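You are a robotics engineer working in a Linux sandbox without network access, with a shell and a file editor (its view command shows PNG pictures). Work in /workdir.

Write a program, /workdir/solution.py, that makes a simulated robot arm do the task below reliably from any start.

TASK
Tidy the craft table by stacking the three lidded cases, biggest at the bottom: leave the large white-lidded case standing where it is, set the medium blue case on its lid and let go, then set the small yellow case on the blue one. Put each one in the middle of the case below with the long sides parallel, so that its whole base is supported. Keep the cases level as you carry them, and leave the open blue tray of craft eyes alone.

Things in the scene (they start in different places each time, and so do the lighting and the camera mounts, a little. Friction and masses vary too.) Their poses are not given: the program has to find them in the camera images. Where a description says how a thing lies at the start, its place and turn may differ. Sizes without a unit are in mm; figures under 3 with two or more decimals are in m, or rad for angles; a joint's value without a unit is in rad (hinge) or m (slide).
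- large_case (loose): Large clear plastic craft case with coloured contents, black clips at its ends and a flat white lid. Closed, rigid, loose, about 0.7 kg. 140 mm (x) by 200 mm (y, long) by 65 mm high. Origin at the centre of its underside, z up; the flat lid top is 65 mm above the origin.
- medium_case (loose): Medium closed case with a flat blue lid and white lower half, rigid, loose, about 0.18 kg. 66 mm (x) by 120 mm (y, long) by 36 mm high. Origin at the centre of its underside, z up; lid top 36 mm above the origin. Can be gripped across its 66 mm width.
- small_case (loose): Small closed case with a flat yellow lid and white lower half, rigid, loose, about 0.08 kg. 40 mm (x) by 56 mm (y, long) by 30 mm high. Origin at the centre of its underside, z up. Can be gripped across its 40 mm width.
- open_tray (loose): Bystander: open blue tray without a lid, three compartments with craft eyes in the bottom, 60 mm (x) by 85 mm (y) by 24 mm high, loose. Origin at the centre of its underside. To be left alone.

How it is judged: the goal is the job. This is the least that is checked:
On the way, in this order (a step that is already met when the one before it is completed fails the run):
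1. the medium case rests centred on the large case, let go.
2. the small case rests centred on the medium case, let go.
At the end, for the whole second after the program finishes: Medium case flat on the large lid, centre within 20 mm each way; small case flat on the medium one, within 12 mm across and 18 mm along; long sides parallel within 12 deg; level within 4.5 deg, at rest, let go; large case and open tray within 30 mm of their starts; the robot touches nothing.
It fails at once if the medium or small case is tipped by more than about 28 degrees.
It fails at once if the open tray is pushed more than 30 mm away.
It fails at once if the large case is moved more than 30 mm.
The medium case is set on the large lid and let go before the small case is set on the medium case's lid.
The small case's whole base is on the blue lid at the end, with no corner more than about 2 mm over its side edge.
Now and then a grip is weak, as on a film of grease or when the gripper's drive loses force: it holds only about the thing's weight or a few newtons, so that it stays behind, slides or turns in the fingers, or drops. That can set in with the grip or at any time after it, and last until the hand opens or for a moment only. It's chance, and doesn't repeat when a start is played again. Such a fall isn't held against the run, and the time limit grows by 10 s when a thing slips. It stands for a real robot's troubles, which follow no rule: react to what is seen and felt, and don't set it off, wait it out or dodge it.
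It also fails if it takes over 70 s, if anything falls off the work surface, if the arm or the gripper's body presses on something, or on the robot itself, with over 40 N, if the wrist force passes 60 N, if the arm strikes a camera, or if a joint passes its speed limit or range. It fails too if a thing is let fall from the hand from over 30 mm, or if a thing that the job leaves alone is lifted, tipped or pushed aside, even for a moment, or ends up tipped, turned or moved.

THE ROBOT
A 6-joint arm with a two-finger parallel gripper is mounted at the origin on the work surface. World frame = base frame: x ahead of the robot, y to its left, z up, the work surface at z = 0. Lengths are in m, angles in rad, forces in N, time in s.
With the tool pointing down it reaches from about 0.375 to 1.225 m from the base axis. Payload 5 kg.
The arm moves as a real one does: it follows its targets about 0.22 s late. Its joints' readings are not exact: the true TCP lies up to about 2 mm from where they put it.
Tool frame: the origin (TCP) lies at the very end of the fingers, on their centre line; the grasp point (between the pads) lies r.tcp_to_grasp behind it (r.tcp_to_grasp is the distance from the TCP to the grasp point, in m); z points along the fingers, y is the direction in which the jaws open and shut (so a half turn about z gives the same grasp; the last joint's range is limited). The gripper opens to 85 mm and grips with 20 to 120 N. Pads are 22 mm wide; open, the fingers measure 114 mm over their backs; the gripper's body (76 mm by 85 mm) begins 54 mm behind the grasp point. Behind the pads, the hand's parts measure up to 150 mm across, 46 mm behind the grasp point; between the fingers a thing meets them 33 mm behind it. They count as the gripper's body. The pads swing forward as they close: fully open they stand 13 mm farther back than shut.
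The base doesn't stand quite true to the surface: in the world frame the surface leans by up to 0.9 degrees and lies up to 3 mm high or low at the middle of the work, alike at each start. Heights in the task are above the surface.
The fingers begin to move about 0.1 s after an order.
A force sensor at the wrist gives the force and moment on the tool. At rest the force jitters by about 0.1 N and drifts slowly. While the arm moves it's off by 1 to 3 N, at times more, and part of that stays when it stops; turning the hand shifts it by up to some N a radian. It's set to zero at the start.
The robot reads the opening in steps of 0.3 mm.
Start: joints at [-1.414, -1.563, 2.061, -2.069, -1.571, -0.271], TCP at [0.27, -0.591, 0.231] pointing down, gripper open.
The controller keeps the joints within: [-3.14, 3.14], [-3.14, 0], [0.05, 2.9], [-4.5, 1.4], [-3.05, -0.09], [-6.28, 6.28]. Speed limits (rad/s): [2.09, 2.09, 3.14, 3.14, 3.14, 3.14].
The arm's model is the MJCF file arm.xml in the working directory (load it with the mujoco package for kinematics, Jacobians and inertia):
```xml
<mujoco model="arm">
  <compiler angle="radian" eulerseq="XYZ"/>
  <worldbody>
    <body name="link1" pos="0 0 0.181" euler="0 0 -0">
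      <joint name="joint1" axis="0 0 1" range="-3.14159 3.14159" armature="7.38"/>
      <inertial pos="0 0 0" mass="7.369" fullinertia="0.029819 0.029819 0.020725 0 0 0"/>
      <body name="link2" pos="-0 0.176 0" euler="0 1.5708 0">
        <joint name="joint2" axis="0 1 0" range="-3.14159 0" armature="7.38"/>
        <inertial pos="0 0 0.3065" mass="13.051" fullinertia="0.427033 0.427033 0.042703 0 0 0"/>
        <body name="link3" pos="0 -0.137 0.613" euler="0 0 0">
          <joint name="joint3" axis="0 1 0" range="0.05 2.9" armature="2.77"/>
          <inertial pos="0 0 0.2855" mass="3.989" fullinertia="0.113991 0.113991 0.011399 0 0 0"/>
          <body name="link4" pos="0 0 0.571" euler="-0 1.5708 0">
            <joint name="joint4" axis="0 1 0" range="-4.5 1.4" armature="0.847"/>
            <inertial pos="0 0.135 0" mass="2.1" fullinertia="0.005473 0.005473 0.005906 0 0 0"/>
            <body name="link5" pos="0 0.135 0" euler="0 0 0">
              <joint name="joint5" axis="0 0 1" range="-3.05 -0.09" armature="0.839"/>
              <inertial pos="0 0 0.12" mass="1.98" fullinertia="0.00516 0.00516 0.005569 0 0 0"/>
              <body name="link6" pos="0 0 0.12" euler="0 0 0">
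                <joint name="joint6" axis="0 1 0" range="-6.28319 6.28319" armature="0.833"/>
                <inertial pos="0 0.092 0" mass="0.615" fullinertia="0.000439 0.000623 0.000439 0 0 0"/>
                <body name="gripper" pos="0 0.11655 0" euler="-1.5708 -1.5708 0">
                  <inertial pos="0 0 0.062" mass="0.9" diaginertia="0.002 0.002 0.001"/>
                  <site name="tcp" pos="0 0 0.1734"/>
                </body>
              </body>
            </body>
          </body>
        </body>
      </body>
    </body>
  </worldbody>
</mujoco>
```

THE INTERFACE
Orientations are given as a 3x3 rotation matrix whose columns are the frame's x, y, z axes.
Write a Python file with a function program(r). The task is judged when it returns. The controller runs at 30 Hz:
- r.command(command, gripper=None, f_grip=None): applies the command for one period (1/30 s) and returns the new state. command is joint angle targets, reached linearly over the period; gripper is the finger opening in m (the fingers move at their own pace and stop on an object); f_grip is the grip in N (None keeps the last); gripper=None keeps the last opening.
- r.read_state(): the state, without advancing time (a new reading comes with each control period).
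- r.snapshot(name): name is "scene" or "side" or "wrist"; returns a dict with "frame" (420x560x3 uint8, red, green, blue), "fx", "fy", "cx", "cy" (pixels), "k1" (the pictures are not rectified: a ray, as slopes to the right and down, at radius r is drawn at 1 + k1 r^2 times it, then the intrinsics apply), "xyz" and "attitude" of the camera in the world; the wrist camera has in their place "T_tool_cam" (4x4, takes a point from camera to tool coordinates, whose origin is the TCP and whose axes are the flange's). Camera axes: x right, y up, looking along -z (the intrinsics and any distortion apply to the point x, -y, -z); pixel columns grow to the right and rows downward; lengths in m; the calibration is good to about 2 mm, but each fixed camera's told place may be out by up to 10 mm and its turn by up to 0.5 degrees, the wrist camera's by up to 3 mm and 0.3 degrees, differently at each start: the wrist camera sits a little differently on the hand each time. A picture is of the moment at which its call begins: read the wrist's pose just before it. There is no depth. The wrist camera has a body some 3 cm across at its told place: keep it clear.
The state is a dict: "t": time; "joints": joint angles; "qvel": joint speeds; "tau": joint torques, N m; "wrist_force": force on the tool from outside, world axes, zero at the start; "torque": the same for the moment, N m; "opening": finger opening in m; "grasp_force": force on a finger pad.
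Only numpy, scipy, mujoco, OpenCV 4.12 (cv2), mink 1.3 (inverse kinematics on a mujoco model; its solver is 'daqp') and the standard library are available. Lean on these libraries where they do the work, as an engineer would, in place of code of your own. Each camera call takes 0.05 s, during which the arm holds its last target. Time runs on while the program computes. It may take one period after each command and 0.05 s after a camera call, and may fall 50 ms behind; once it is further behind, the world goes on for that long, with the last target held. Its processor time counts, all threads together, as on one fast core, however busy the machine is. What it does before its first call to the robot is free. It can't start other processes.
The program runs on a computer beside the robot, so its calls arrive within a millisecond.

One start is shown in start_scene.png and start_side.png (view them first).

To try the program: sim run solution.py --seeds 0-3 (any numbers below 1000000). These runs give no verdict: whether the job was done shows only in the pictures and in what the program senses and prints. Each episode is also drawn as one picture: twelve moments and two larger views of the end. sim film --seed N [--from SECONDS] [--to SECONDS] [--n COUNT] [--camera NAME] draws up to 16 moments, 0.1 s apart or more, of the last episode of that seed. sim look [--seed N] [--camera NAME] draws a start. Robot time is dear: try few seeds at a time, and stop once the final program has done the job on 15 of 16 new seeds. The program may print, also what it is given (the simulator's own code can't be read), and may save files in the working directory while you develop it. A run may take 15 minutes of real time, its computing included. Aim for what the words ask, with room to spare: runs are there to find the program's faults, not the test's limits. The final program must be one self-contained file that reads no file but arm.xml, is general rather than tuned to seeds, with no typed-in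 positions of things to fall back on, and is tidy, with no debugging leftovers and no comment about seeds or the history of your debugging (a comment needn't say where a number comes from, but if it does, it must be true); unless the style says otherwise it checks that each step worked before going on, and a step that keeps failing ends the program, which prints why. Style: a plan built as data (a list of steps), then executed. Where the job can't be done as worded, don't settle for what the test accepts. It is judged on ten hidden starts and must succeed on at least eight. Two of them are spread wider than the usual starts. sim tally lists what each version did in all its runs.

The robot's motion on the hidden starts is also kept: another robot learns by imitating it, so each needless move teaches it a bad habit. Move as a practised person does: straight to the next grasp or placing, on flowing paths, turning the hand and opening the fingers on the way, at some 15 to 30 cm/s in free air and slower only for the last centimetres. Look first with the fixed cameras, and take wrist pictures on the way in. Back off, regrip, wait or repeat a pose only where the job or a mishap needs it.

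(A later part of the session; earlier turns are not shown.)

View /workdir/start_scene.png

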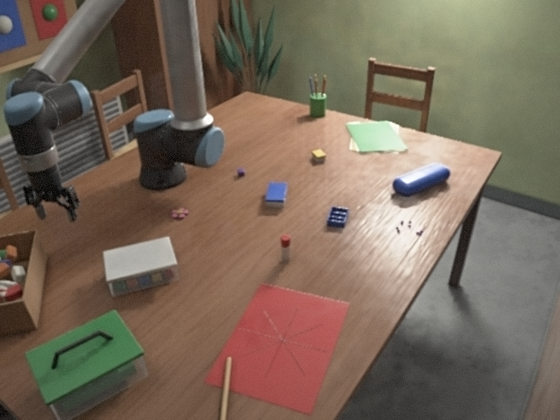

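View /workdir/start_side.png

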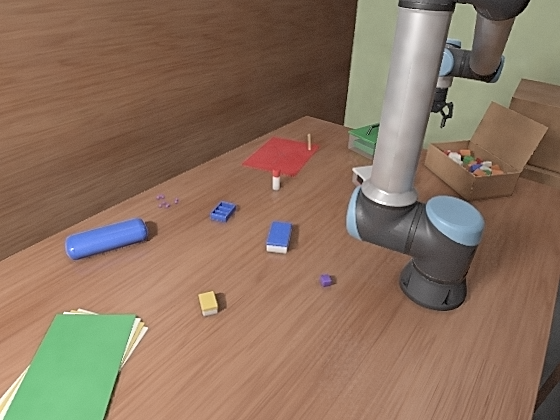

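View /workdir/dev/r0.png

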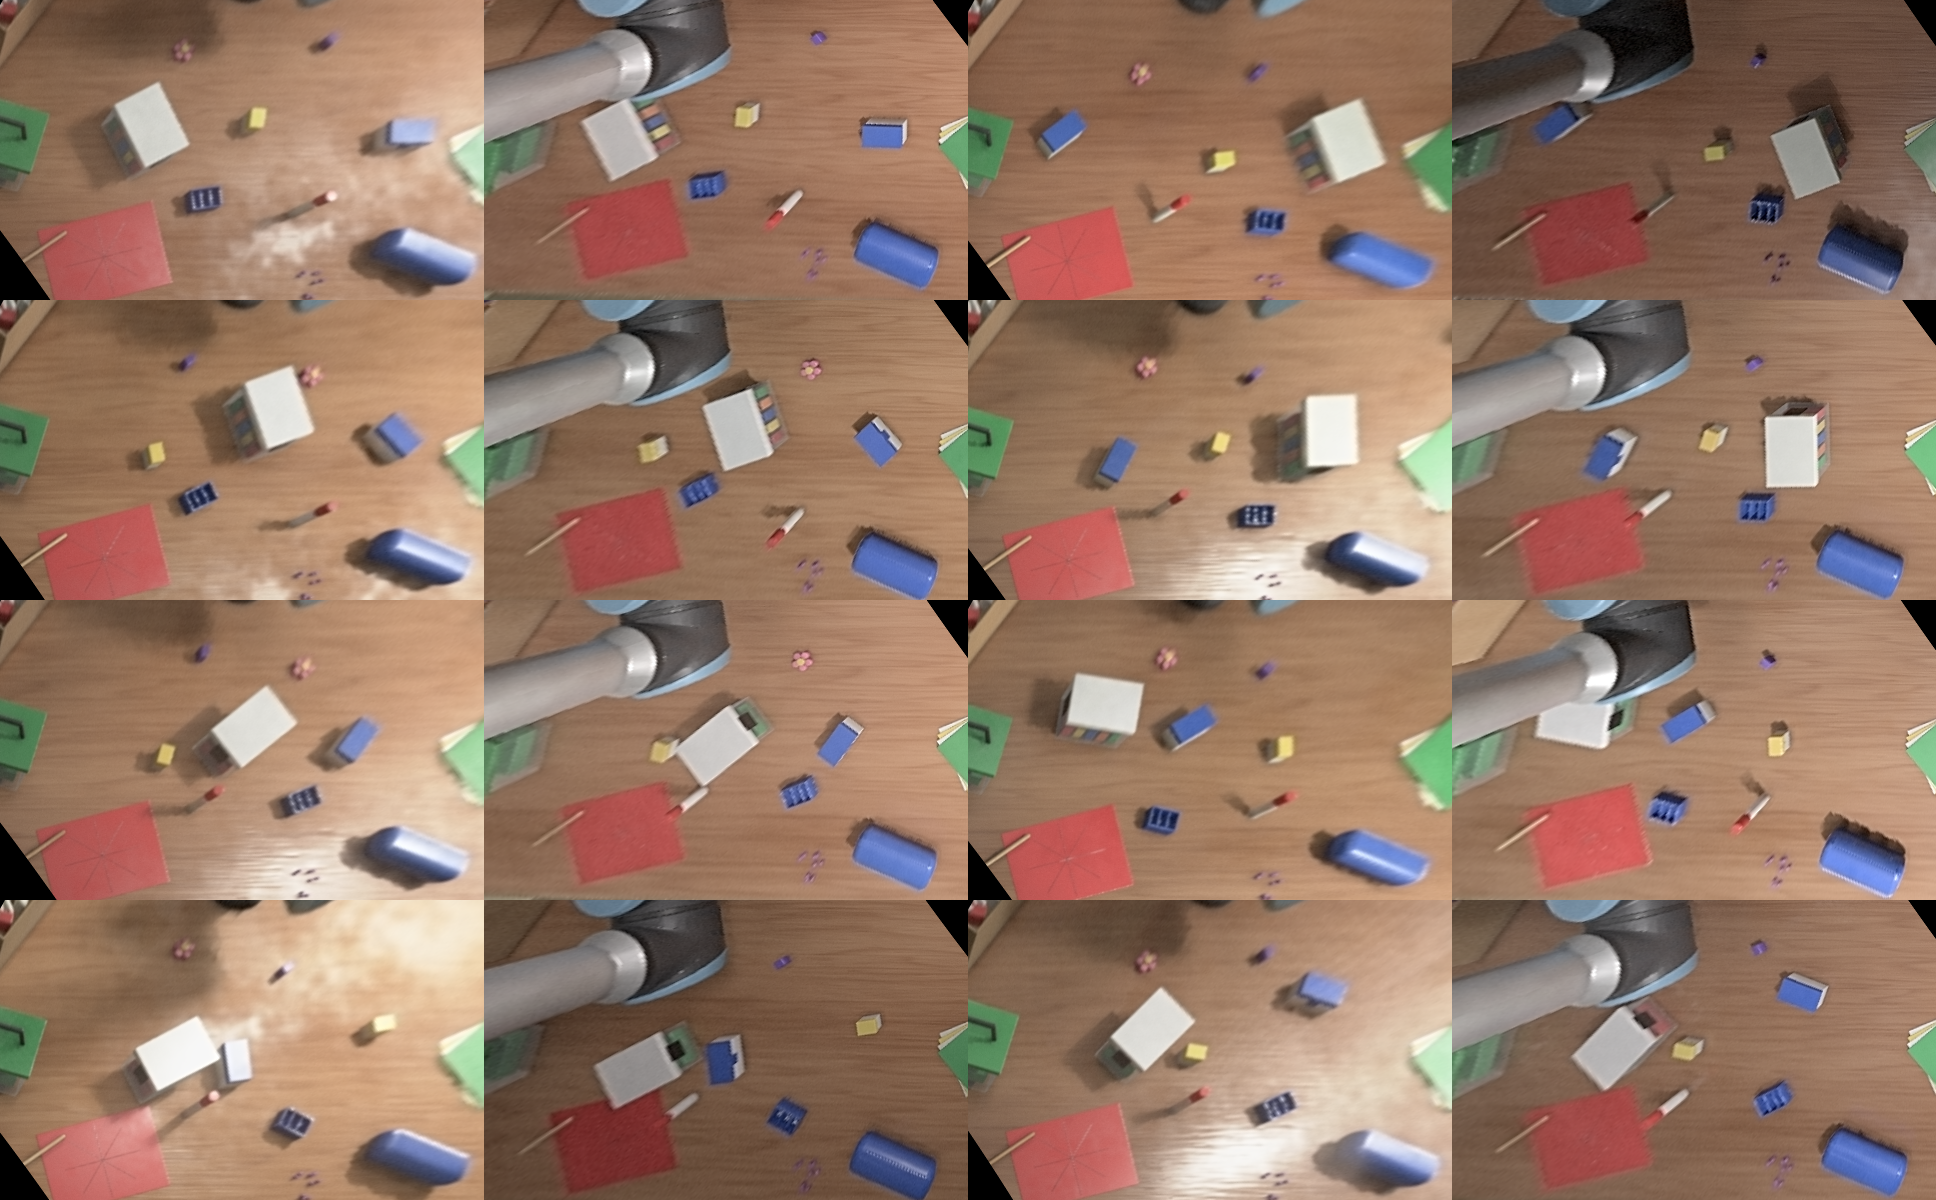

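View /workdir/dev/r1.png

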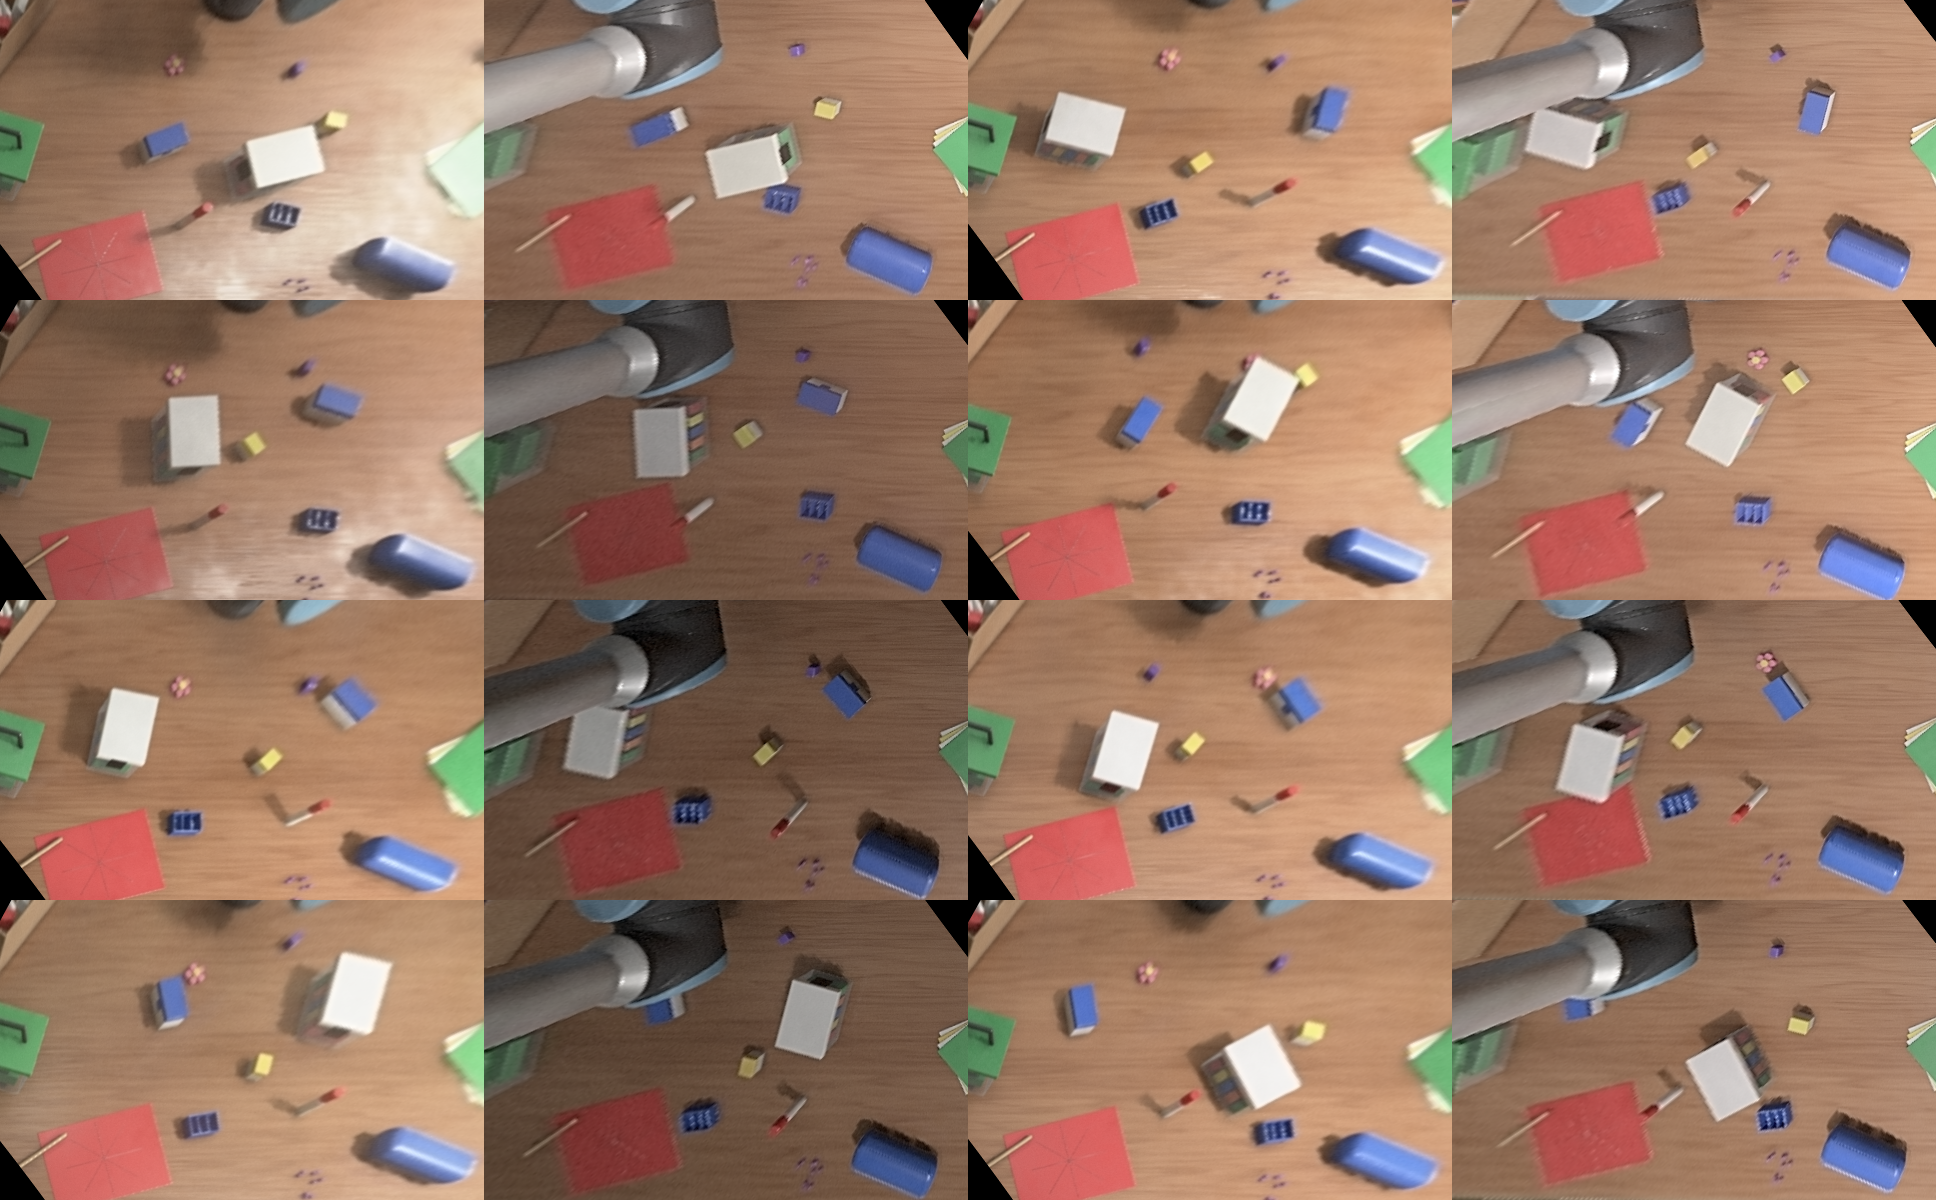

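```bash
cd /workdir; cat > dev/vis0.py <<'E'
from dataclasses import dataclass
import cv2, numpy as np
cv2.setNumThreads(1)
@dataclass(frozen=True)
class Case:
    name:str; colour:str; width:float; length:float; height:float
LARGE=Case("large","white",.14,.2,.065);MEDIUM=Case("medium","blue",.066,.12,.036);SMALL=Case("small","yellow",.04,.056,.03)
def proj(s,P):
    c=(P-s['xyz'])@s['attitude']; a=c[...,0]/-c[...,2]; b=c[...,1]/c[...,2]
    k=1+s['k1']*(a*a+b*b); return (s['fx']*a*k+s['cx']).astype('f4'),(s['fy']*b*k+s['cy']).astype('f4')
E
cat > dev/col.py <<'E'
import pickle,sys; sys.path.insert(0,'dev')
from vis0 import *
D=[pickle.load(open(f'dev/s_{i}.pkl','rb')) for i in range(16)]
a=cv2.imread('dev/r0.png')[...,::-1];b=cv2.imread('dev/r1.png')[...,::-1]
for n,im,pts in [('yel',a,[(258,118),(743,116),(1225,159),(1714,153),(156,453),(648,450),(166,754),(385,1023),(866,1026),(1197,1051),(1684,1050)]),('yel',b,[(337,120),(824,108),(254,443),(745,435),(765,754),(749,1065)]),
 ('blue',a,[(410,130),(882,135),(1062,130),(1557,125),(400,432),(236,1060),(720,1060),(1322,988)]),
 ('white',a,[(150,125),(620,140),(1350,140),(1805,158),(175,1052),(635,1070),(1610,1050)]),('white',b,[(660,440),(595,745),(195,430)]),
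 ('table',a,[(300,100),(290,235),(420,950),(235,1030),(1650,100),(700,1150),(1200,1170),(800,150),(1250,580),(330,1000)])]:
    print(n,[tuple(int(v) for v in im[y-2:y+3,x-2:x+3].mean((0,1))) for x,y in pts])
c=lambda i,n,x,y:cv2.resize(D[i][n]['frame'][y-40:y+40,x-50:x+50,::-1],None,fx=5,fy=5,interpolation=cv2.INTER_CUBIC)
cv2.imwrite('dev/z.png',np.vstack([np.hstack([c(3,'side',225,260),c(2,'side',203,285),c(5,'side',243,250)]),np.hstack([c(9,'scene',168,282),c(15,'scene',155,265),c(4,'scene',235,265)])]))
E
python3 dev/col.py
```

View /workdir/dev/z.png

```text
yel [(226, 216, 136), (198, 182, 110), (221, 213, 114), (151, 143, 83), (218, 197, 115), (182, 164, 103), (213, 188, 110), (252, 248, 212), (168, 150, 89), (232, 219, 137), (196, 179, 113)]
yel [(250, 242, 180), (220, 203, 127), (212, 200, 118), (147, 138, 84), (152, 142, 83), (152, 135, 82)]
blue [(180, 193, 232), (91, 116, 193), (76, 103, 172), (49, 68, 120), (118, 136, 202), (240, 241, 245), (46, 64, 116), (137, 153, 215)]
white [(209, 209, 203), (187, 182, 180), (217, 220, 208), (149, 150, 145), (245, 244, 242), (142, 138, 137), (183, 181, 181)]
white [(144, 141, 140), (143, 143, 140), (203, 199, 192)]
table [(180, 140, 114), (220, 205, 192), (246, 234, 214), (239, 225, 210), (96, 66, 50), (109, 81, 62), (241, 236, 230), (163, 121, 96), (243, 237, 229), (230, 198, 165)]
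```

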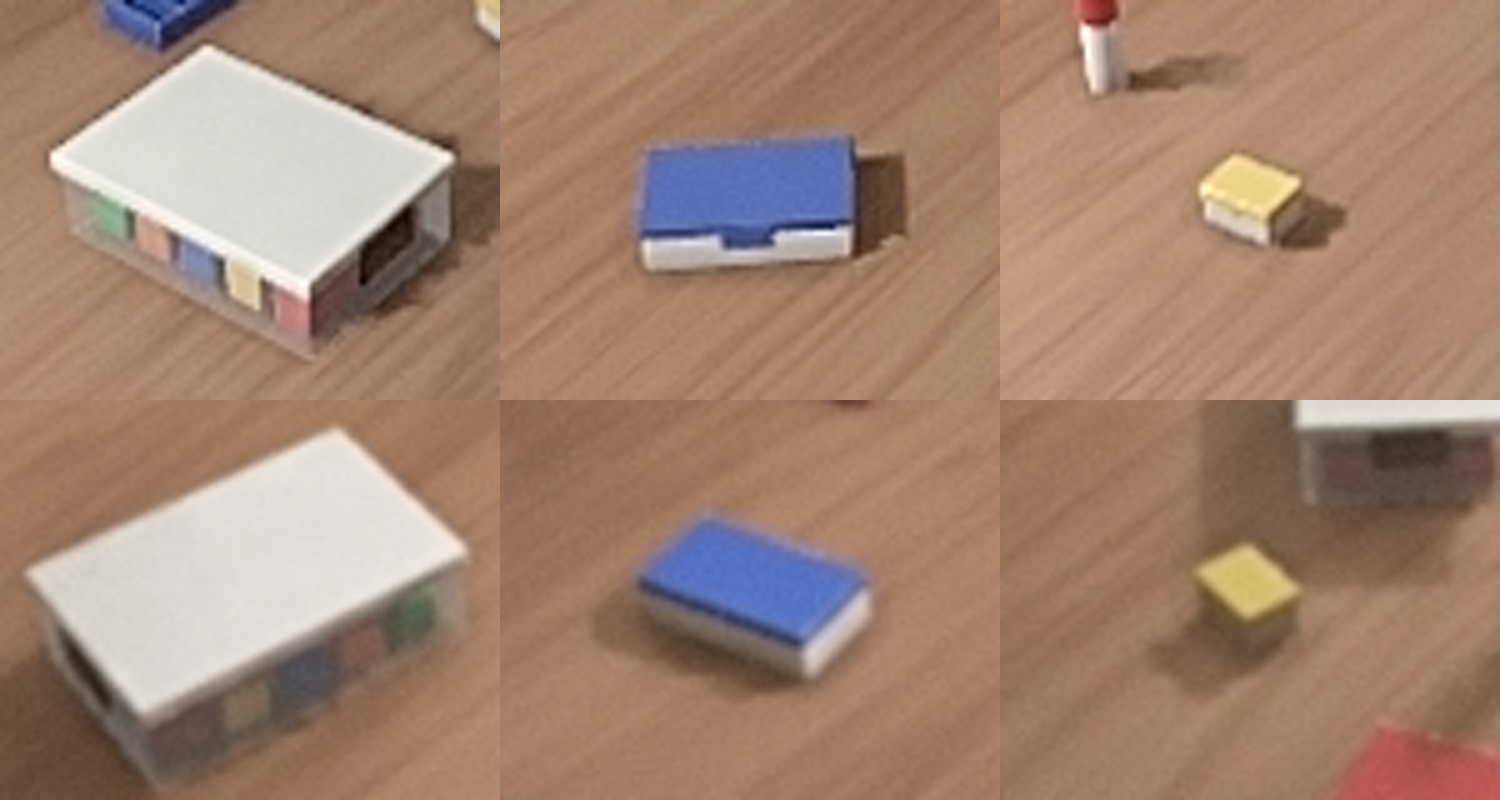

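```bash
cd /workdir; cat > dev/part_vision.py <<'E'
"""Stack three lidded cases, biggest at the bottom.

The fixed cameras find the lids, wrist pictures taken on the way in correct
each move while it runs, and the wrist force tells when a case has landed.

A pose is (x, y, z, yaw) in the world. For a case it gives the centre of the
lid's top and the heading of the long side; for the hand, which always points
down, it gives the TCP and the heading of the tool's x axis.
"""
from dataclasses import dataclass

import cv2
import mink
import mujoco
import numpy as np
from scipy.ndimage import gaussian_filter1d
from scipy.optimize import least_squares
from scipy.spatial.transform import Rotation

cv2.setNumThreads(1)


# ---------------------------------------------------------------- the job

@dataclass(frozen=True)
class Case:
    name: str
    colour: str
    length: float
    width: float
    height: float
    skirt: float  # how far the lid's colour runs down the sides


LARGE = Case("large case", "white", 0.200, 0.140, 0.065, 0.005)
MEDIUM = Case("medium case", "blue", 0.120, 0.066, 0.036, 0.010)
SMALL = Case("small case", "yellow", 0.056, 0.040, 0.030, 0.008)


@dataclass(frozen=True)
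class Step:
    action: str
    case: Case = None
    onto: Case = None


PLAN = [
    Step("survey"),
    Step("pick", MEDIUM),
    Step("place", MEDIUM, onto=LARGE),
    Step("pick", SMALL),
    Step("place", SMALL, onto=MEDIUM),
    Step("withdraw", SMALL, onto=MEDIUM),
]
MAX_TRIES = 4


class StepFailed(Exception):
    """A step's check did not pass; the message says why."""


# ---------------------------------------------------------------- geometry

UP = np.array([0.0, 0.0, 1.0, 0.0])
CORNERS = np.array([[1, 1], [-1, 1], [-1, -1], [1, -1]]) / 2


def rot_z(yaw):
    c, s = np.cos(yaw), np.sin(yaw)
    return np.array([[c, -s, 0.0], [s, c, 0.0], [0.0, 0.0, 1.0]])


def wrap_half_turn(angle):
    """The smallest turn equal to angle, for things alike after a half turn."""
    return (angle + np.pi / 2) % np.pi - np.pi / 2


def relative(pose, frame):
    """pose as seen from frame."""
    return np.r_[(pose - frame)[:3] @ rot_z(frame[3]), wrap_half_turn(pose[3] - frame[3])]


def compose(frame, offset):
    """The world pose that lies at offset from frame."""
    return frame + np.r_[rot_z(frame[3]) @ offset[:3], offset[3]]


def lid_corners(case, pose, margin=0.0):
    size = np.array([case.length, case.width]) + 2 * margin
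    return pose[:3] + (CORNERS * size) @ rot_z(pose[3]).T[:2]


def is_over(pose, case, case_pose):
    along, across = np.abs(relative(pose, case_pose)[:2])
    return along < case.length / 2 and across < case.width / 2


def ramp(value, zero_at, one_at):
    return np.clip((value - zero_at) / (one_at - zero_at), 0.0, 1.0)


# ---------------------------------------------------------------- vision

class View:
    """A picture with its camera's model and a mask of the usable pixels."""

    def __init__(self, shot, tool=None):
        self.image = np.ascontiguousarray(shot["frame"])
        self.focal = np.array([shot["fx"], shot["fy"]])
        self.centre = np.array([shot["cx"], shot["cy"]])
        self.k1 = shot["k1"]
        self.usable = np.ones(self.image.shape[:2], np.uint8)
        if tool is None:
            self.position, self.axes = np.array(shot["xyz"]), np.array(shot["attitude"])
        else:
            camera = tool @ shot["T_tool_cam"]
            self.position, self.axes = camera[:3, 3], camera[:3, :3]
            self._mask_fingers()

    def _mask_fingers(self):
        """The fingers are the dark shapes at the bottom of a wrist picture."""
        top, palm = (int(share * len(self.image)) for share in (0.58, 0.89))
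        dark = cv2.inRange(self.image[top:], (0, 0, 0), (55, 50, 50))
        self.usable[top:] = cv2.dilate(dark, np.ones((11, 11), np.uint8)) == 0
        self.usable[palm:] = 0

    def project(self, points):
        local = (points - self.position) @ self.axes
        slopes = local[..., :2] * (1, -1) / np.maximum(-local[..., 2:], 1e-3)
        radius2 = np.minimum(slopes[..., :1] ** 2 + slopes[..., 1:] ** 2, 1.5)
        return slopes * (1 + self.k1 * radius2) * self.focal + self.centre

    def without(self, case, pose, margin):
        """The usable mask less the outline of a case."""
        top = lid_corners(case, pose, margin)
        outline = self.project(np.vstack([top, top - (0, 0, case.height)]))
        return cv2.fillConvexPoly(self.usable.copy(), cv2.convexHull(outline.astype(np.int32)), 0)

    def sample(self, pixels, usable=None):
        """Colours at a 2-D array of pixel positions, and which of them count."""
        pixels = pixels.astype(np.float32)
        usable = self.usable if usable is None else usable
        return (cv2.remap(self.image, pixels, None, cv2.INTER_LINEAR),
                cv2.remap(usable, pixels, None, cv2.INTER_NEAREST))


def colour_match(rgb, colour):
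    """How well each pixel fits a lid's colour, from 0 to 1."""
    hue, saturation, value = cv2.split(cv2.cvtColor(rgb.astype(np.float32) / 255, cv2.COLOR_RGB2HSV))
    if colour == "white":
        return ramp(saturation, 0.17, 0.08) * ramp(value, 0.3, 0.42)
    if colour == "blue":
        return ramp(abs(hue - 226), 22, 13) * ramp(saturation, 0.02, 0.12) * ramp(value, 0.12, 0.25)
    return ramp(abs(hue - 55), 19, 12) * ramp(saturation, 0.06, 0.16) * ramp(value, 0.2, 0.35)


def colour_strength(rgb, colour):
    """A channel that is high on a lid and falls steeply at its edge."""
    red, green, blue = cv2.split(rgb.astype(np.float32))
    if colour == "white":
        return 2 * np.minimum(red, blue) - np.maximum(red, blue)
    return blue - red if colour == "blue" else 2 * green - red - blue


def top_down(view, centre, reach, cell, usable=None):
    """Resample a picture onto a level square; rows run along x, columns along y."""
    count = int(reach / cell)
    steps = cell * np.arange(-count, count + 1)
    grid = np.stack(np.meshgrid(steps, steps, [0.0], indexing="ij"), -1)[:, :, 0] + centre
    return (grid, *view.sample(view.project(grid), usable))


def lid_templates(case):
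    """Cell size, and for each yaw a kernel of a lid less the border around it."""
    cell, border = case.width / 12, case.width / 5
    count = int(np.hypot(case.length / 2 + border, case.width / 2 + border) / cell)
    x, y = cell * np.mgrid[-count:count + 1, -count:count + 1]
    templates = []
    for yaw in np.radians(np.arange(0, 180, 7.5)):
        beyond = np.maximum(abs(x * np.cos(yaw) + y * np.sin(yaw)) - case.length / 2,
                            abs(y * np.cos(yaw) - x * np.sin(yaw)) - case.width / 2)
        inside = ramp(beyond, cell / 2, -cell / 2)
        around = ramp(beyond, border + cell / 2, border - cell / 2) - inside
        kernel = (inside / inside.sum() - around / around.sum()).astype(np.float32)
        templates.append((yaw, kernel, beyond < -2 * cell))
    return cell, templates


TEMPLATES = {case: lid_templates(case) for case in (LARGE, MEDIUM, SMALL)}


def match_lid(view, case, centre, reach, usable=None):
    """Score and pose of the best plain rectangle of a lid's size and colour near centre."""
    cell, templates = TEMPLATES[case]
    size = len(templates[0][1])
    grid, rgb, seen = top_down(view, centre, reach + cell * size / 2, cell, usable)
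    match = colour_match(rgb, case.colour)
    evidence = ((match - 0.5) * seen).astype(np.float32)
    results = [cv2.minMaxLoc(cv2.matchTemplate(evidence, kernel, cv2.TM_CCORR))
               for _, kernel, _ in templates]
    best = np.argmax([result[1] for result in results])
    (_, score, _, (column, row)), (yaw, _, core) = results[best], templates[best]
    window = np.s_[row:row + size, column:column + size]
    brightness = rgb[window].sum(-1)[core & (seen[window] > 0)]
    if len(brightness) < 8:
        return 0.0, np.r_[centre, yaw]
    low, middle, high = np.percentile(brightness, (25, 50, 75))
    plainness = 0.3 + 0.7 * ramp((high - low) / (middle + 1), 0.25, 0.08)
    return score * plainness, np.r_[grid[row + size // 2, column + size // 2], yaw]


def lid_candidates(view, case, centre, reach, usable=None):
    """Scored poses at the likeliest patches of a lid's colour in a wide region."""
    cell = min(case.width / 5, 0.014)
    grid, rgb, seen = top_down(view, centre, reach, cell, usable)
    match = (colour_match(rgb, case.colour) * seen).astype(np.float32)
    inner, outer = int(case.width / cell) | 1, int(1.7 * case.length / cell) | 1
    blobs = cv2.blur(match, (inner, inner)) - cv2.blur(match, (outer, outer))
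    found = []
    for _ in range(5):
        _, peak, _, (column, row) = cv2.minMaxLoc(blobs)
        if peak < 0.2:
            break
        found.append(match_lid(view, case, grid[row, column], 0.35 * case.length, usable))
        cv2.circle(blobs, (column, row), outer // 2, 0, -1)
    return found


def fit_lid(view, case, guess, usable=None, height_sigma=0.005, tilt_sigma=0.003):
    """Fit a lid's outline to the edges in a picture.

    Returns the pose and the tilt from level, or None if too little of the
    outline is found. What the visible edges leave open stays at the guess.
    """
    per_side = 20
    corners = CORNERS * (case.length, case.width)
    sides = np.roll(corners, -1, 0) - corners
    shares = np.linspace(0.08, 0.92, per_side)[:, None]
    zeros = np.zeros(4 * per_side)
    outline = np.c_[(corners[:, None] + shares * sides[:, None]).reshape(-1, 2), zeros]
    along = np.c_[np.repeat(sides / np.linalg.norm(sides, axis=1)[:, None], per_side, 0), zeros]
    outward = np.cross(along, UP[:3])

    # Where a side faces the camera the colour ends at the skirt's lower edge, less sharply.
    eye = (view.position - guess[:3]) @ rot_z(guess[3])
    facing = np.sum((eye - outline) * outward, axis=1) > 0
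    outline[facing, 2] = -case.skirt
    weight = np.where(facing, 0.4, 0.8)

    def pixels(params, points):
        turn = Rotation.from_euler("ZYX", params[3:]).as_matrix()
        return view.project(params[:3] + points @ turn.T)

    start = np.r_[guess, 0.0, 0.0]
    sigma = np.array([0.01, 0.01, height_sigma, 0.1, tilt_sigma, tilt_sigma])
    change = np.zeros(6)
    pixels_per_m = view.focal[0] / np.linalg.norm(eye)
    for reach in (0.2 * case.width, 0.08 * case.width, 0.002):
        params = start + sigma * change
        base = pixels(params, outline)
        tangent = pixels(params, outline + 1e-3 * along) - base
        normal = tangent[:, ::-1] * (-1, 1) / np.linalg.norm(tangent, axis=1)[:, None]
        shift, good = find_edges(view, case, base, normal, max(3.0, reach * pixels_per_m), usable)
        if good.sum() < per_side:
            return None
        edges = base + shift[:, None] * normal

        def residuals(trial):
            miss = np.sum((pixels(start + sigma * trial, outline) - edges) * normal, axis=1)
            return np.r_[(weight * miss)[good], trial]

        result = least_squares(residuals, change, loss="soft_l1", f_scale=0.7, ftol=1e-3, max_nfev=12)
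        change = result.x
    if np.sum(abs(result.fun[:-6]) < 1.0) < per_side:
        return None
    params = start + sigma * change
    return params[:4], np.hypot(*params[4:])


def find_edges(view, case, base, normal, reach, usable):
    """How far along each outward normal the lid's colour ends, and where that is clear."""
    step, guard = 0.5, 6
    count = int(reach / step) + guard
    offsets = step * np.arange(-count, count + 1)
    rgb, seen = view.sample(base[:, None] + offsets[:, None] * normal[:, None], usable)
    fall = -gaussian_filter1d(colour_strength(rgb, case.colour), 1.5, axis=1, order=1) / step
    match = colour_match(rgb, case.colour)
    inner, outer = np.s_[:, :-2 * guard], np.s_[:, 2 * guard:]
    quality = fall[:, guard:-guard] * (match[inner] > 0.5) * seen[inner] * seen[outer]
    if case.colour != "white":
        quality *= match[outer] < 0.9
    rows, peak = np.arange(len(base)), quality.argmax(1) + guard
    before, at, after = (fall[rows, peak + k] for k in (-1, 0, 1))
    nudge = np.clip(0.5 * (after - before) / np.maximum(2 * at - before - after, 1e-6), -1, 1)
    return offsets[peak] + step * nudge, quality.max(1) > 5


def locate(views, case, levels, centre, reach, masks):
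    """The lid pose that the views best agree on, or None.

    levels holds (lid height, test) pairs; a test says whether a case at that
    height would have something to stand on.
    """
    best_score, best_pose = 0.4, None
    for height, supported in levels:
        found = [[(score, pose) for score, pose
                  in lid_candidates(view, case, np.r_[centre, height], reach, mask)
                  if score > 0.15 and supported(pose)]
                 for view, mask in zip(views, masks)]
        for _, seed in sum(found, []):
            near = [[c for c in candidates if np.linalg.norm(c[1][:2] - seed[:2]) < 0.055]
                    for candidates in found]
            scores, poses = zip(*(max(group, key=lambda c: c[0]) for group in near if group))
            if np.linalg.norm(scores) > best_score:
                best_score = np.linalg.norm(scores)
                best_pose = np.average(poses, axis=0, weights=np.power(scores, 4))
                best_pose[3] = poses[np.argmax(scores)][3]
    return best_pose
E
cat > dev/t1.py <<'E'
import pickle,sys,time; sys.path.insert(0,'dev')
from part_vision import *
np.set_printoptions(precision=3,suppress=True,linewidth=200)
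for i in range(16):
    d=pickle.load(open(f'dev/s_{i}.pkl','rb')); V=[View(d[n]) for n in('scene','side')]
    M=[None,None]
    for c in (LARGE,MEDIUM,SMALL):
        t=time.process_time();p=locate(V,c,[(c.height,lambda p:True)],(.55,0),.75,M);t=time.process_time()-t
        s=''
        for v,m in zip(V,M):
            C=lid_candidates(v,c,np.r_[.55,0,c.height],.75,m)
            g=[(round(float(a),2),np.round(1000*(b-p)[:2]).tolist(),round(np.degrees(wrap_half_turn(b[3]-p[3])))) for a,b in C if np.linalg.norm((b-p)[:2])<.05]
            o=sorted([(round(float(a),2),np.round(b[:2],2).tolist()) for a,b in C if np.linalg.norm((b-p)[:2])>=.05])[-1:]
            s+=f' | {g[:1]} other {o}'
        print(i,c.colour,p,f'{t:.3f}',s)
E
OMP_NUM_THREADS=1 python3 dev/t1.py
```

```text
0 white [ 0.503 -0.311  0.065  0.524] 0.071  | [(0.83, [5.0, -11.0], 0)] other [(0.48, [1.17, 0.52])] | [(0.74, [-7.0, 17.0], -7)] other [(0.33, [0.42, -0.73])]
0 blue [0.501 0.461 0.036 1.571] 0.075  | [(0.83, [-4.0, 18.0], 0)] other [(0.16, [0.83, 0.44])] | [(0.85, [4.0, -16.0], 0)] other [(0.59, [0.83, 0.41])]
0 yellow [0.446 0.023 0.03  0.   ] 0.067  | [(0.58, [-10.0, 4.0], 83)] other [(0.26, [0.58, 0.62])] | [(0.63, [8.0, -3.0], 0)] other [(0.35, [1.05, 0.72])]
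1 white [0.55  0.336 0.065 0.393] 0.052  | [(0.84, [0.0, 0.0], 0)] other [(0.4, [1.21, 0.45])] | [(0.9, [0.0, 0.0], 0)] other [(0.26, [0.57, 0.77])]
1 blue [ 0.483 -0.451  0.036  2.225] 0.075  | [(0.84, [9.0, -13.0], 0)] other [(0.5, [0.89, 0.58])] | [(0.83, [-10.0, 14.0], 0)] other [(0.2, [0.08, -0.45])]
1 yellow [0.565 0.033 0.03  1.833] 0.061  | [(0.34, [14.0, -28.0], 83)] other [(0.43, [0.54, 0.59])] | [(0.68, [-4.0, -3.0], 0)] other [(0.29, [0.5, 0.63])]
2 white [0.459 0.042 0.065 0.262] 0.062  | [(0.83, [-7.0, -0.0], 8)] other [(0.46, [1.17, 0.48])] | [(0.84, [7.0, -0.0], 0)] other [(0.45, [1.07, 0.66])]
2 blue [0.519 0.437 0.036 0.785] 0.077  | [(0.8, [-8.0, 7.0], 0)] other [(0.17, [0.69, -0.15])] | [(0.75, [10.0, -9.0], 0)] other [(0.61, [0.86, 0.4])]
2 yellow [ 0.555 -0.273  0.03   0.262] 0.070  | [(0.63, [-2.0, -4.0], 0)] other [(0.39, [0.52, 0.62])] | [(0.58, [3.0, 5.0], 0)] other [(0.41, [1.05, -0.64])]
3 white [0.527 0.294 0.065 0.   ] 0.064  | [(0.84, [-3.0, -0.0], 0)] other [(0.43, [0.97, 0.09])] | [(0.79, [4.0, -0.0], 0)] other [(0.26, [0.3, -0.33])]
3 blue [ 0.576 -0.302  0.036  2.618] 0.066  | [(0.88, [1.0, -2.0], 0)] other [(0.18, [0.87, 0.4])] | [(0.62, [-4.0, 8.0], 0)] other [(0.5, [0.93, 0.55])]
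3 yellow [0.523 0.015 0.03  2.618] 0.069  | [(0.6, [-3.0, -1.0], 0)] other [(0.29, [0.54, 0.58])] | [(0.58, [3.0, 1.0], 0)] other [(0.47, [1.05, -0.65])]
4 white [ 0.508 -0.022  0.065  2.225] 0.061  | [(0.9, [0.0, -6.0], 0)] other [(0.49, [1.18, 0.35])] | [(0.84, [0.0, 8.0], 0)] other [(0.33, [0.38, -0.61])]
4 blue [0.524 0.314 0.036 2.487] 0.072  | [(0.85, [-6.0, 3.0], 0)] other [(0.16, [0.9, 0.57])] | [(0.9, [5.0, -2.0], 0)] other [(0.59, [0.84, 0.41])]
4 yellow [ 0.558 -0.243  0.03   2.749] 0.071  | [(0.71, [0.0, -9.0], 0)] other [(0.36, [0.51, 0.61])] | [(0.63, [0.0, 14.0], 0)] other [(0.34, [1.05, 0.69])]
5 white [ 0.438 -0.36   0.065  1.44 ] 0.051  | [(0.85, [0.0, -7.0], 0)] other [(0.38, [1.17, -0.41])] | [(0.59, [-2.0, 28.0], -7)] other [(0.33, [0.46, -0.7])]
5 blue [ 0.472 -0.065  0.036  2.094] 0.074  | [(0.82, [1.0, -11.0], 0)] other [(0.44, [0.92, 0.57])] | [(0.84, [-1.0, 10.0], 0)] other [(0.25, [0.73, -0.1])]
5 yellow [0.537 0.216 0.03  3.011] 0.069  | [(0.53, [-13.0, -8.0], -83)] other [(0.33, [0.53, 0.59])] | [(0.69, [5.0, 3.0], 0)] other [(0.47, [1.03, -0.64])]
6 white [ 0.583 -0.243  0.065  2.094] 0.058  | [(0.75, [7.0, -9.0], 0)] other [(0.45, [0.58, -0.13])] | [(0.84, [-5.0, 5.0], 0)] other [(0.42, [0.33, -0.52])]
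6 blue [ 0.585 -0.04   0.036  0.131] 0.058  | [] other [(0.15, [0.91, 0.59])] | [(0.73, [0.0, 0.0], 0)] other [(0.24, [0.86, 0.39])]
6 yellow [0.475 0.402 0.03  1.702] 0.065  | [(0.66, [-13.0, 11.0], 8)] other [(0.38, [0.53, 0.6])] | [(0.75, [8.0, -6.0], 0)] other [(0.38, [1.07, 0.34])]
7 white [ 0.511 -0.219  0.065  2.356] 0.064  | [(0.88, [-1.0, -5.0], 0)] other [(0.5, [0.91, -0.05])] | [(0.8, [1.0, 7.0], 0)] other [(0.41, [0.39, -0.58])]
7 blue [0.375 0.303 0.036 1.309] 0.064  | [(0.83, [-4.0, 6.0], 0)] other [(0.15, [0.91, 0.59])] | [(0.79, [5.0, -8.0], -8)] other [(0.5, [0.85, 0.41])]
7 yellow [ 0.555 -0.066  0.03   1.571] 0.068  | [(0.49, [-5.0, -8.0], 75)] other [(0.35, [0.6, -0.27])] | [(0.6, [3.0, 4.0], 0)] other [(0.35, [1.05, -0.0])]
8 white [0.584 0.071 0.065 1.833] 0.059  | [(0.87, [8.0, -1.0], 0)] other [(0.5, [1.23, 0.38])] | [(0.85, [-9.0, 1.0], 0)] other [(0.37, [0.38, -0.67])]
8 blue [ 0.503 -0.247  0.036  1.963] 0.059  | [(0.85, [15.0, -6.0], 0)] other [(0.17, [0.86, 0.41])] | [(0.82, [-17.0, 7.0], 0)] other [(0.6, [0.84, 0.39])]
8 yellow [0.441 0.269 0.03  1.309] 0.069  | [(0.57, [13.0, -2.0], 22)] other [(0.4, [1.14, 0.63])] | [(0.63, [-8.0, 1.0], 0)] other [(0.39, [0.51, 0.62])]
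9 white [ 0.496 -0.42   0.065  1.309] 0.065  | [(0.86, [0.0, 0.0], 0)] other [(0.46, [1.17, 0.46])] | [] other [(0.71, [0.49, -0.36])]
9 blue [0.433 0.336 0.036 2.88 ] 0.073  | [(0.78, [-5.0, 0.0], 0)] other [(0.17, [0.73, -0.17])] | [(0.87, [3.0, 0.0], 0)] other [(0.43, [0.84, 0.42])]
9 yellow [ 0.582 -0.047  0.03   2.094] 0.068  | [(0.74, [0.0, -1.0], 0)] other [(0.37, [1.11, 0.65])] | [(0.35, [-8.0, 27.0], 0)] other [(0.45, [1.03, -0.58])]
10 white [ 0.511 -0.189  0.065  0.   ] 0.057  | [(0.89, [11.0, -7.0], 0)] other [(0.5, [1.2, 0.37])] | [(0.84, [-13.0, 9.0], 8)] other [(0.47, [0.34, -0.5])]
10 blue [0.402 0.259 0.036 1.178] 0.066  | [(0.78, [3.0, 3.0], 0)] other [(0.15, [0.93, 0.6])] | [(0.66, [-5.0, -5.0], 0)] other [(0.59, [0.84, 0.42])]
10 yellow [0.518 0.022 0.03  0.524] 0.072  | [(0.63, [5.0, 1.0], 0)] other [(0.42, [1.13, 0.65])] | [(0.64, [-5.0, -1.0], 0)] other [(0.42, [0.5, 0.65])]
11 white [0.438 0.091 0.065 2.618] 0.064  | [(0.87, [-14.0, -7.0], 0)] other [(0.46, [1.19, 0.47])] | [(0.86, [14.0, 7.0], 0)] other [(0.28, [0.44, -0.73])]
11 blue [ 0.463 -0.221  0.036  2.618] 0.075  | [(0.85, [-8.0, -9.0], 0)] other [(0.18, [0.73, 0.11])] | [(0.79, [11.0, 12.0], 0)] other [(0.55, [0.94, 0.56])]
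11 yellow [0.338 0.277 0.03  2.225] 0.065  | [(0.57, [-26.0, 2.0], -90)] other [(0.42, [0.52, 0.58])] | [(0.65, [16.0, -1.0], 0)] other [(0.38, [0.52, 0.63])]
12 white [ 0.505 -0.384  0.065  2.88 ] 0.051  | [(0.88, [3.0, -8.0], 0)] other [(0.37, [1.18, -0.42])] | [(0.68, [-9.0, 20.0], 0)] other [(0.33, [0.52, -0.81])]
12 blue [0.394 0.318 0.036 0.785] 0.071  | [(0.82, [6.0, -12.0], 0)] other [(0.31, [0.93, 0.55])] | [(0.88, [-4.0, 10.0], 0)] other [(0.19, [0.73, -0.12])]
12 yellow [0.566 0.08  0.03  2.356] 0.063  | [(0.61, [1.0, -10.0], -7)] other [(0.38, [0.55, 0.57])] | [(0.74, [-0.0, 4.0], 0)] other [(0.16, [0.51, 0.64])]
13 white [ 0.571 -0.301  0.065  2.88 ] 0.056  | [(0.88, [5.0, -7.0], 0)] other [(0.41, [1.2, 0.35])] | [(0.83, [-7.0, 9.0], 0)] other [(0.48, [0.48, -0.79])]
13 blue [0.396 0.243 0.036 0.654] 0.075  | [(0.69, [3.0, 0.0], 0)] other [(0.2, [0.9, 0.54])] | [(0.83, [-1.0, 0.0], 0)] other [(0.3, [0.85, 0.4])]
13 yellow [ 0.517 -0.066  0.03   2.356] 0.068  | [(0.69, [5.0, -3.0], 0)] other [(0.4, [0.54, 0.6])] | [(0.74, [-4.0, 2.0], 0)] other [(0.38, [1.05, -0.24])]
14 white [0.425 0.258 0.065 2.88 ] 0.053  | [(0.82, [-13.0, 8.0], 0)] other [(0.31, [1.17, 0.46])] | [(0.86, [11.0, -6.0], 0)] other [(0.45, [0.49, -0.79])]
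14 blue [ 0.407 -0.232  0.036  0.131] 0.065  | [(0.8, [-7.0, -0.0], 0)] other [(0.31, [0.88, 0.57])] | [(0.59, [24.0, 2.0], -83)] other [(0.45, [0.86, 0.4])]
14 yellow [0.604 0.037 0.03  2.749] 0.068  | [(0.55, [-5.0, 4.0], -75)] other [(0.41, [0.51, 0.62])] | [(0.69, [2.0, -2.0], 0)] other [(0.27, [1.07, 0.7])]
15 white [0.612 0.092 0.065 0.524] 0.055  | [(0.84, [8.0, -8.0], 0)] other [(0.51, [1.22, 0.36])] | [(0.88, [-6.0, 6.0], 0)] other [(0.44, [0.48, -0.78])]
15 blue [ 0.419 -0.404  0.036  0.131] 0.076  | [(0.83, [0.0, -0.0], 0)] other [(0.51, [0.92, 0.6])] | [] other [(0.2, [0.75, 0.22])]
15 yellow [0.48  0.291 0.03  1.309] 0.067  | [(0.41, [8.0, -19.0], -83)] other [(0.41, [0.54, 0.61])] | [(0.69, [-2.0, -4.0], 0)] other [(0.31, [1.05, 0.18])]
```

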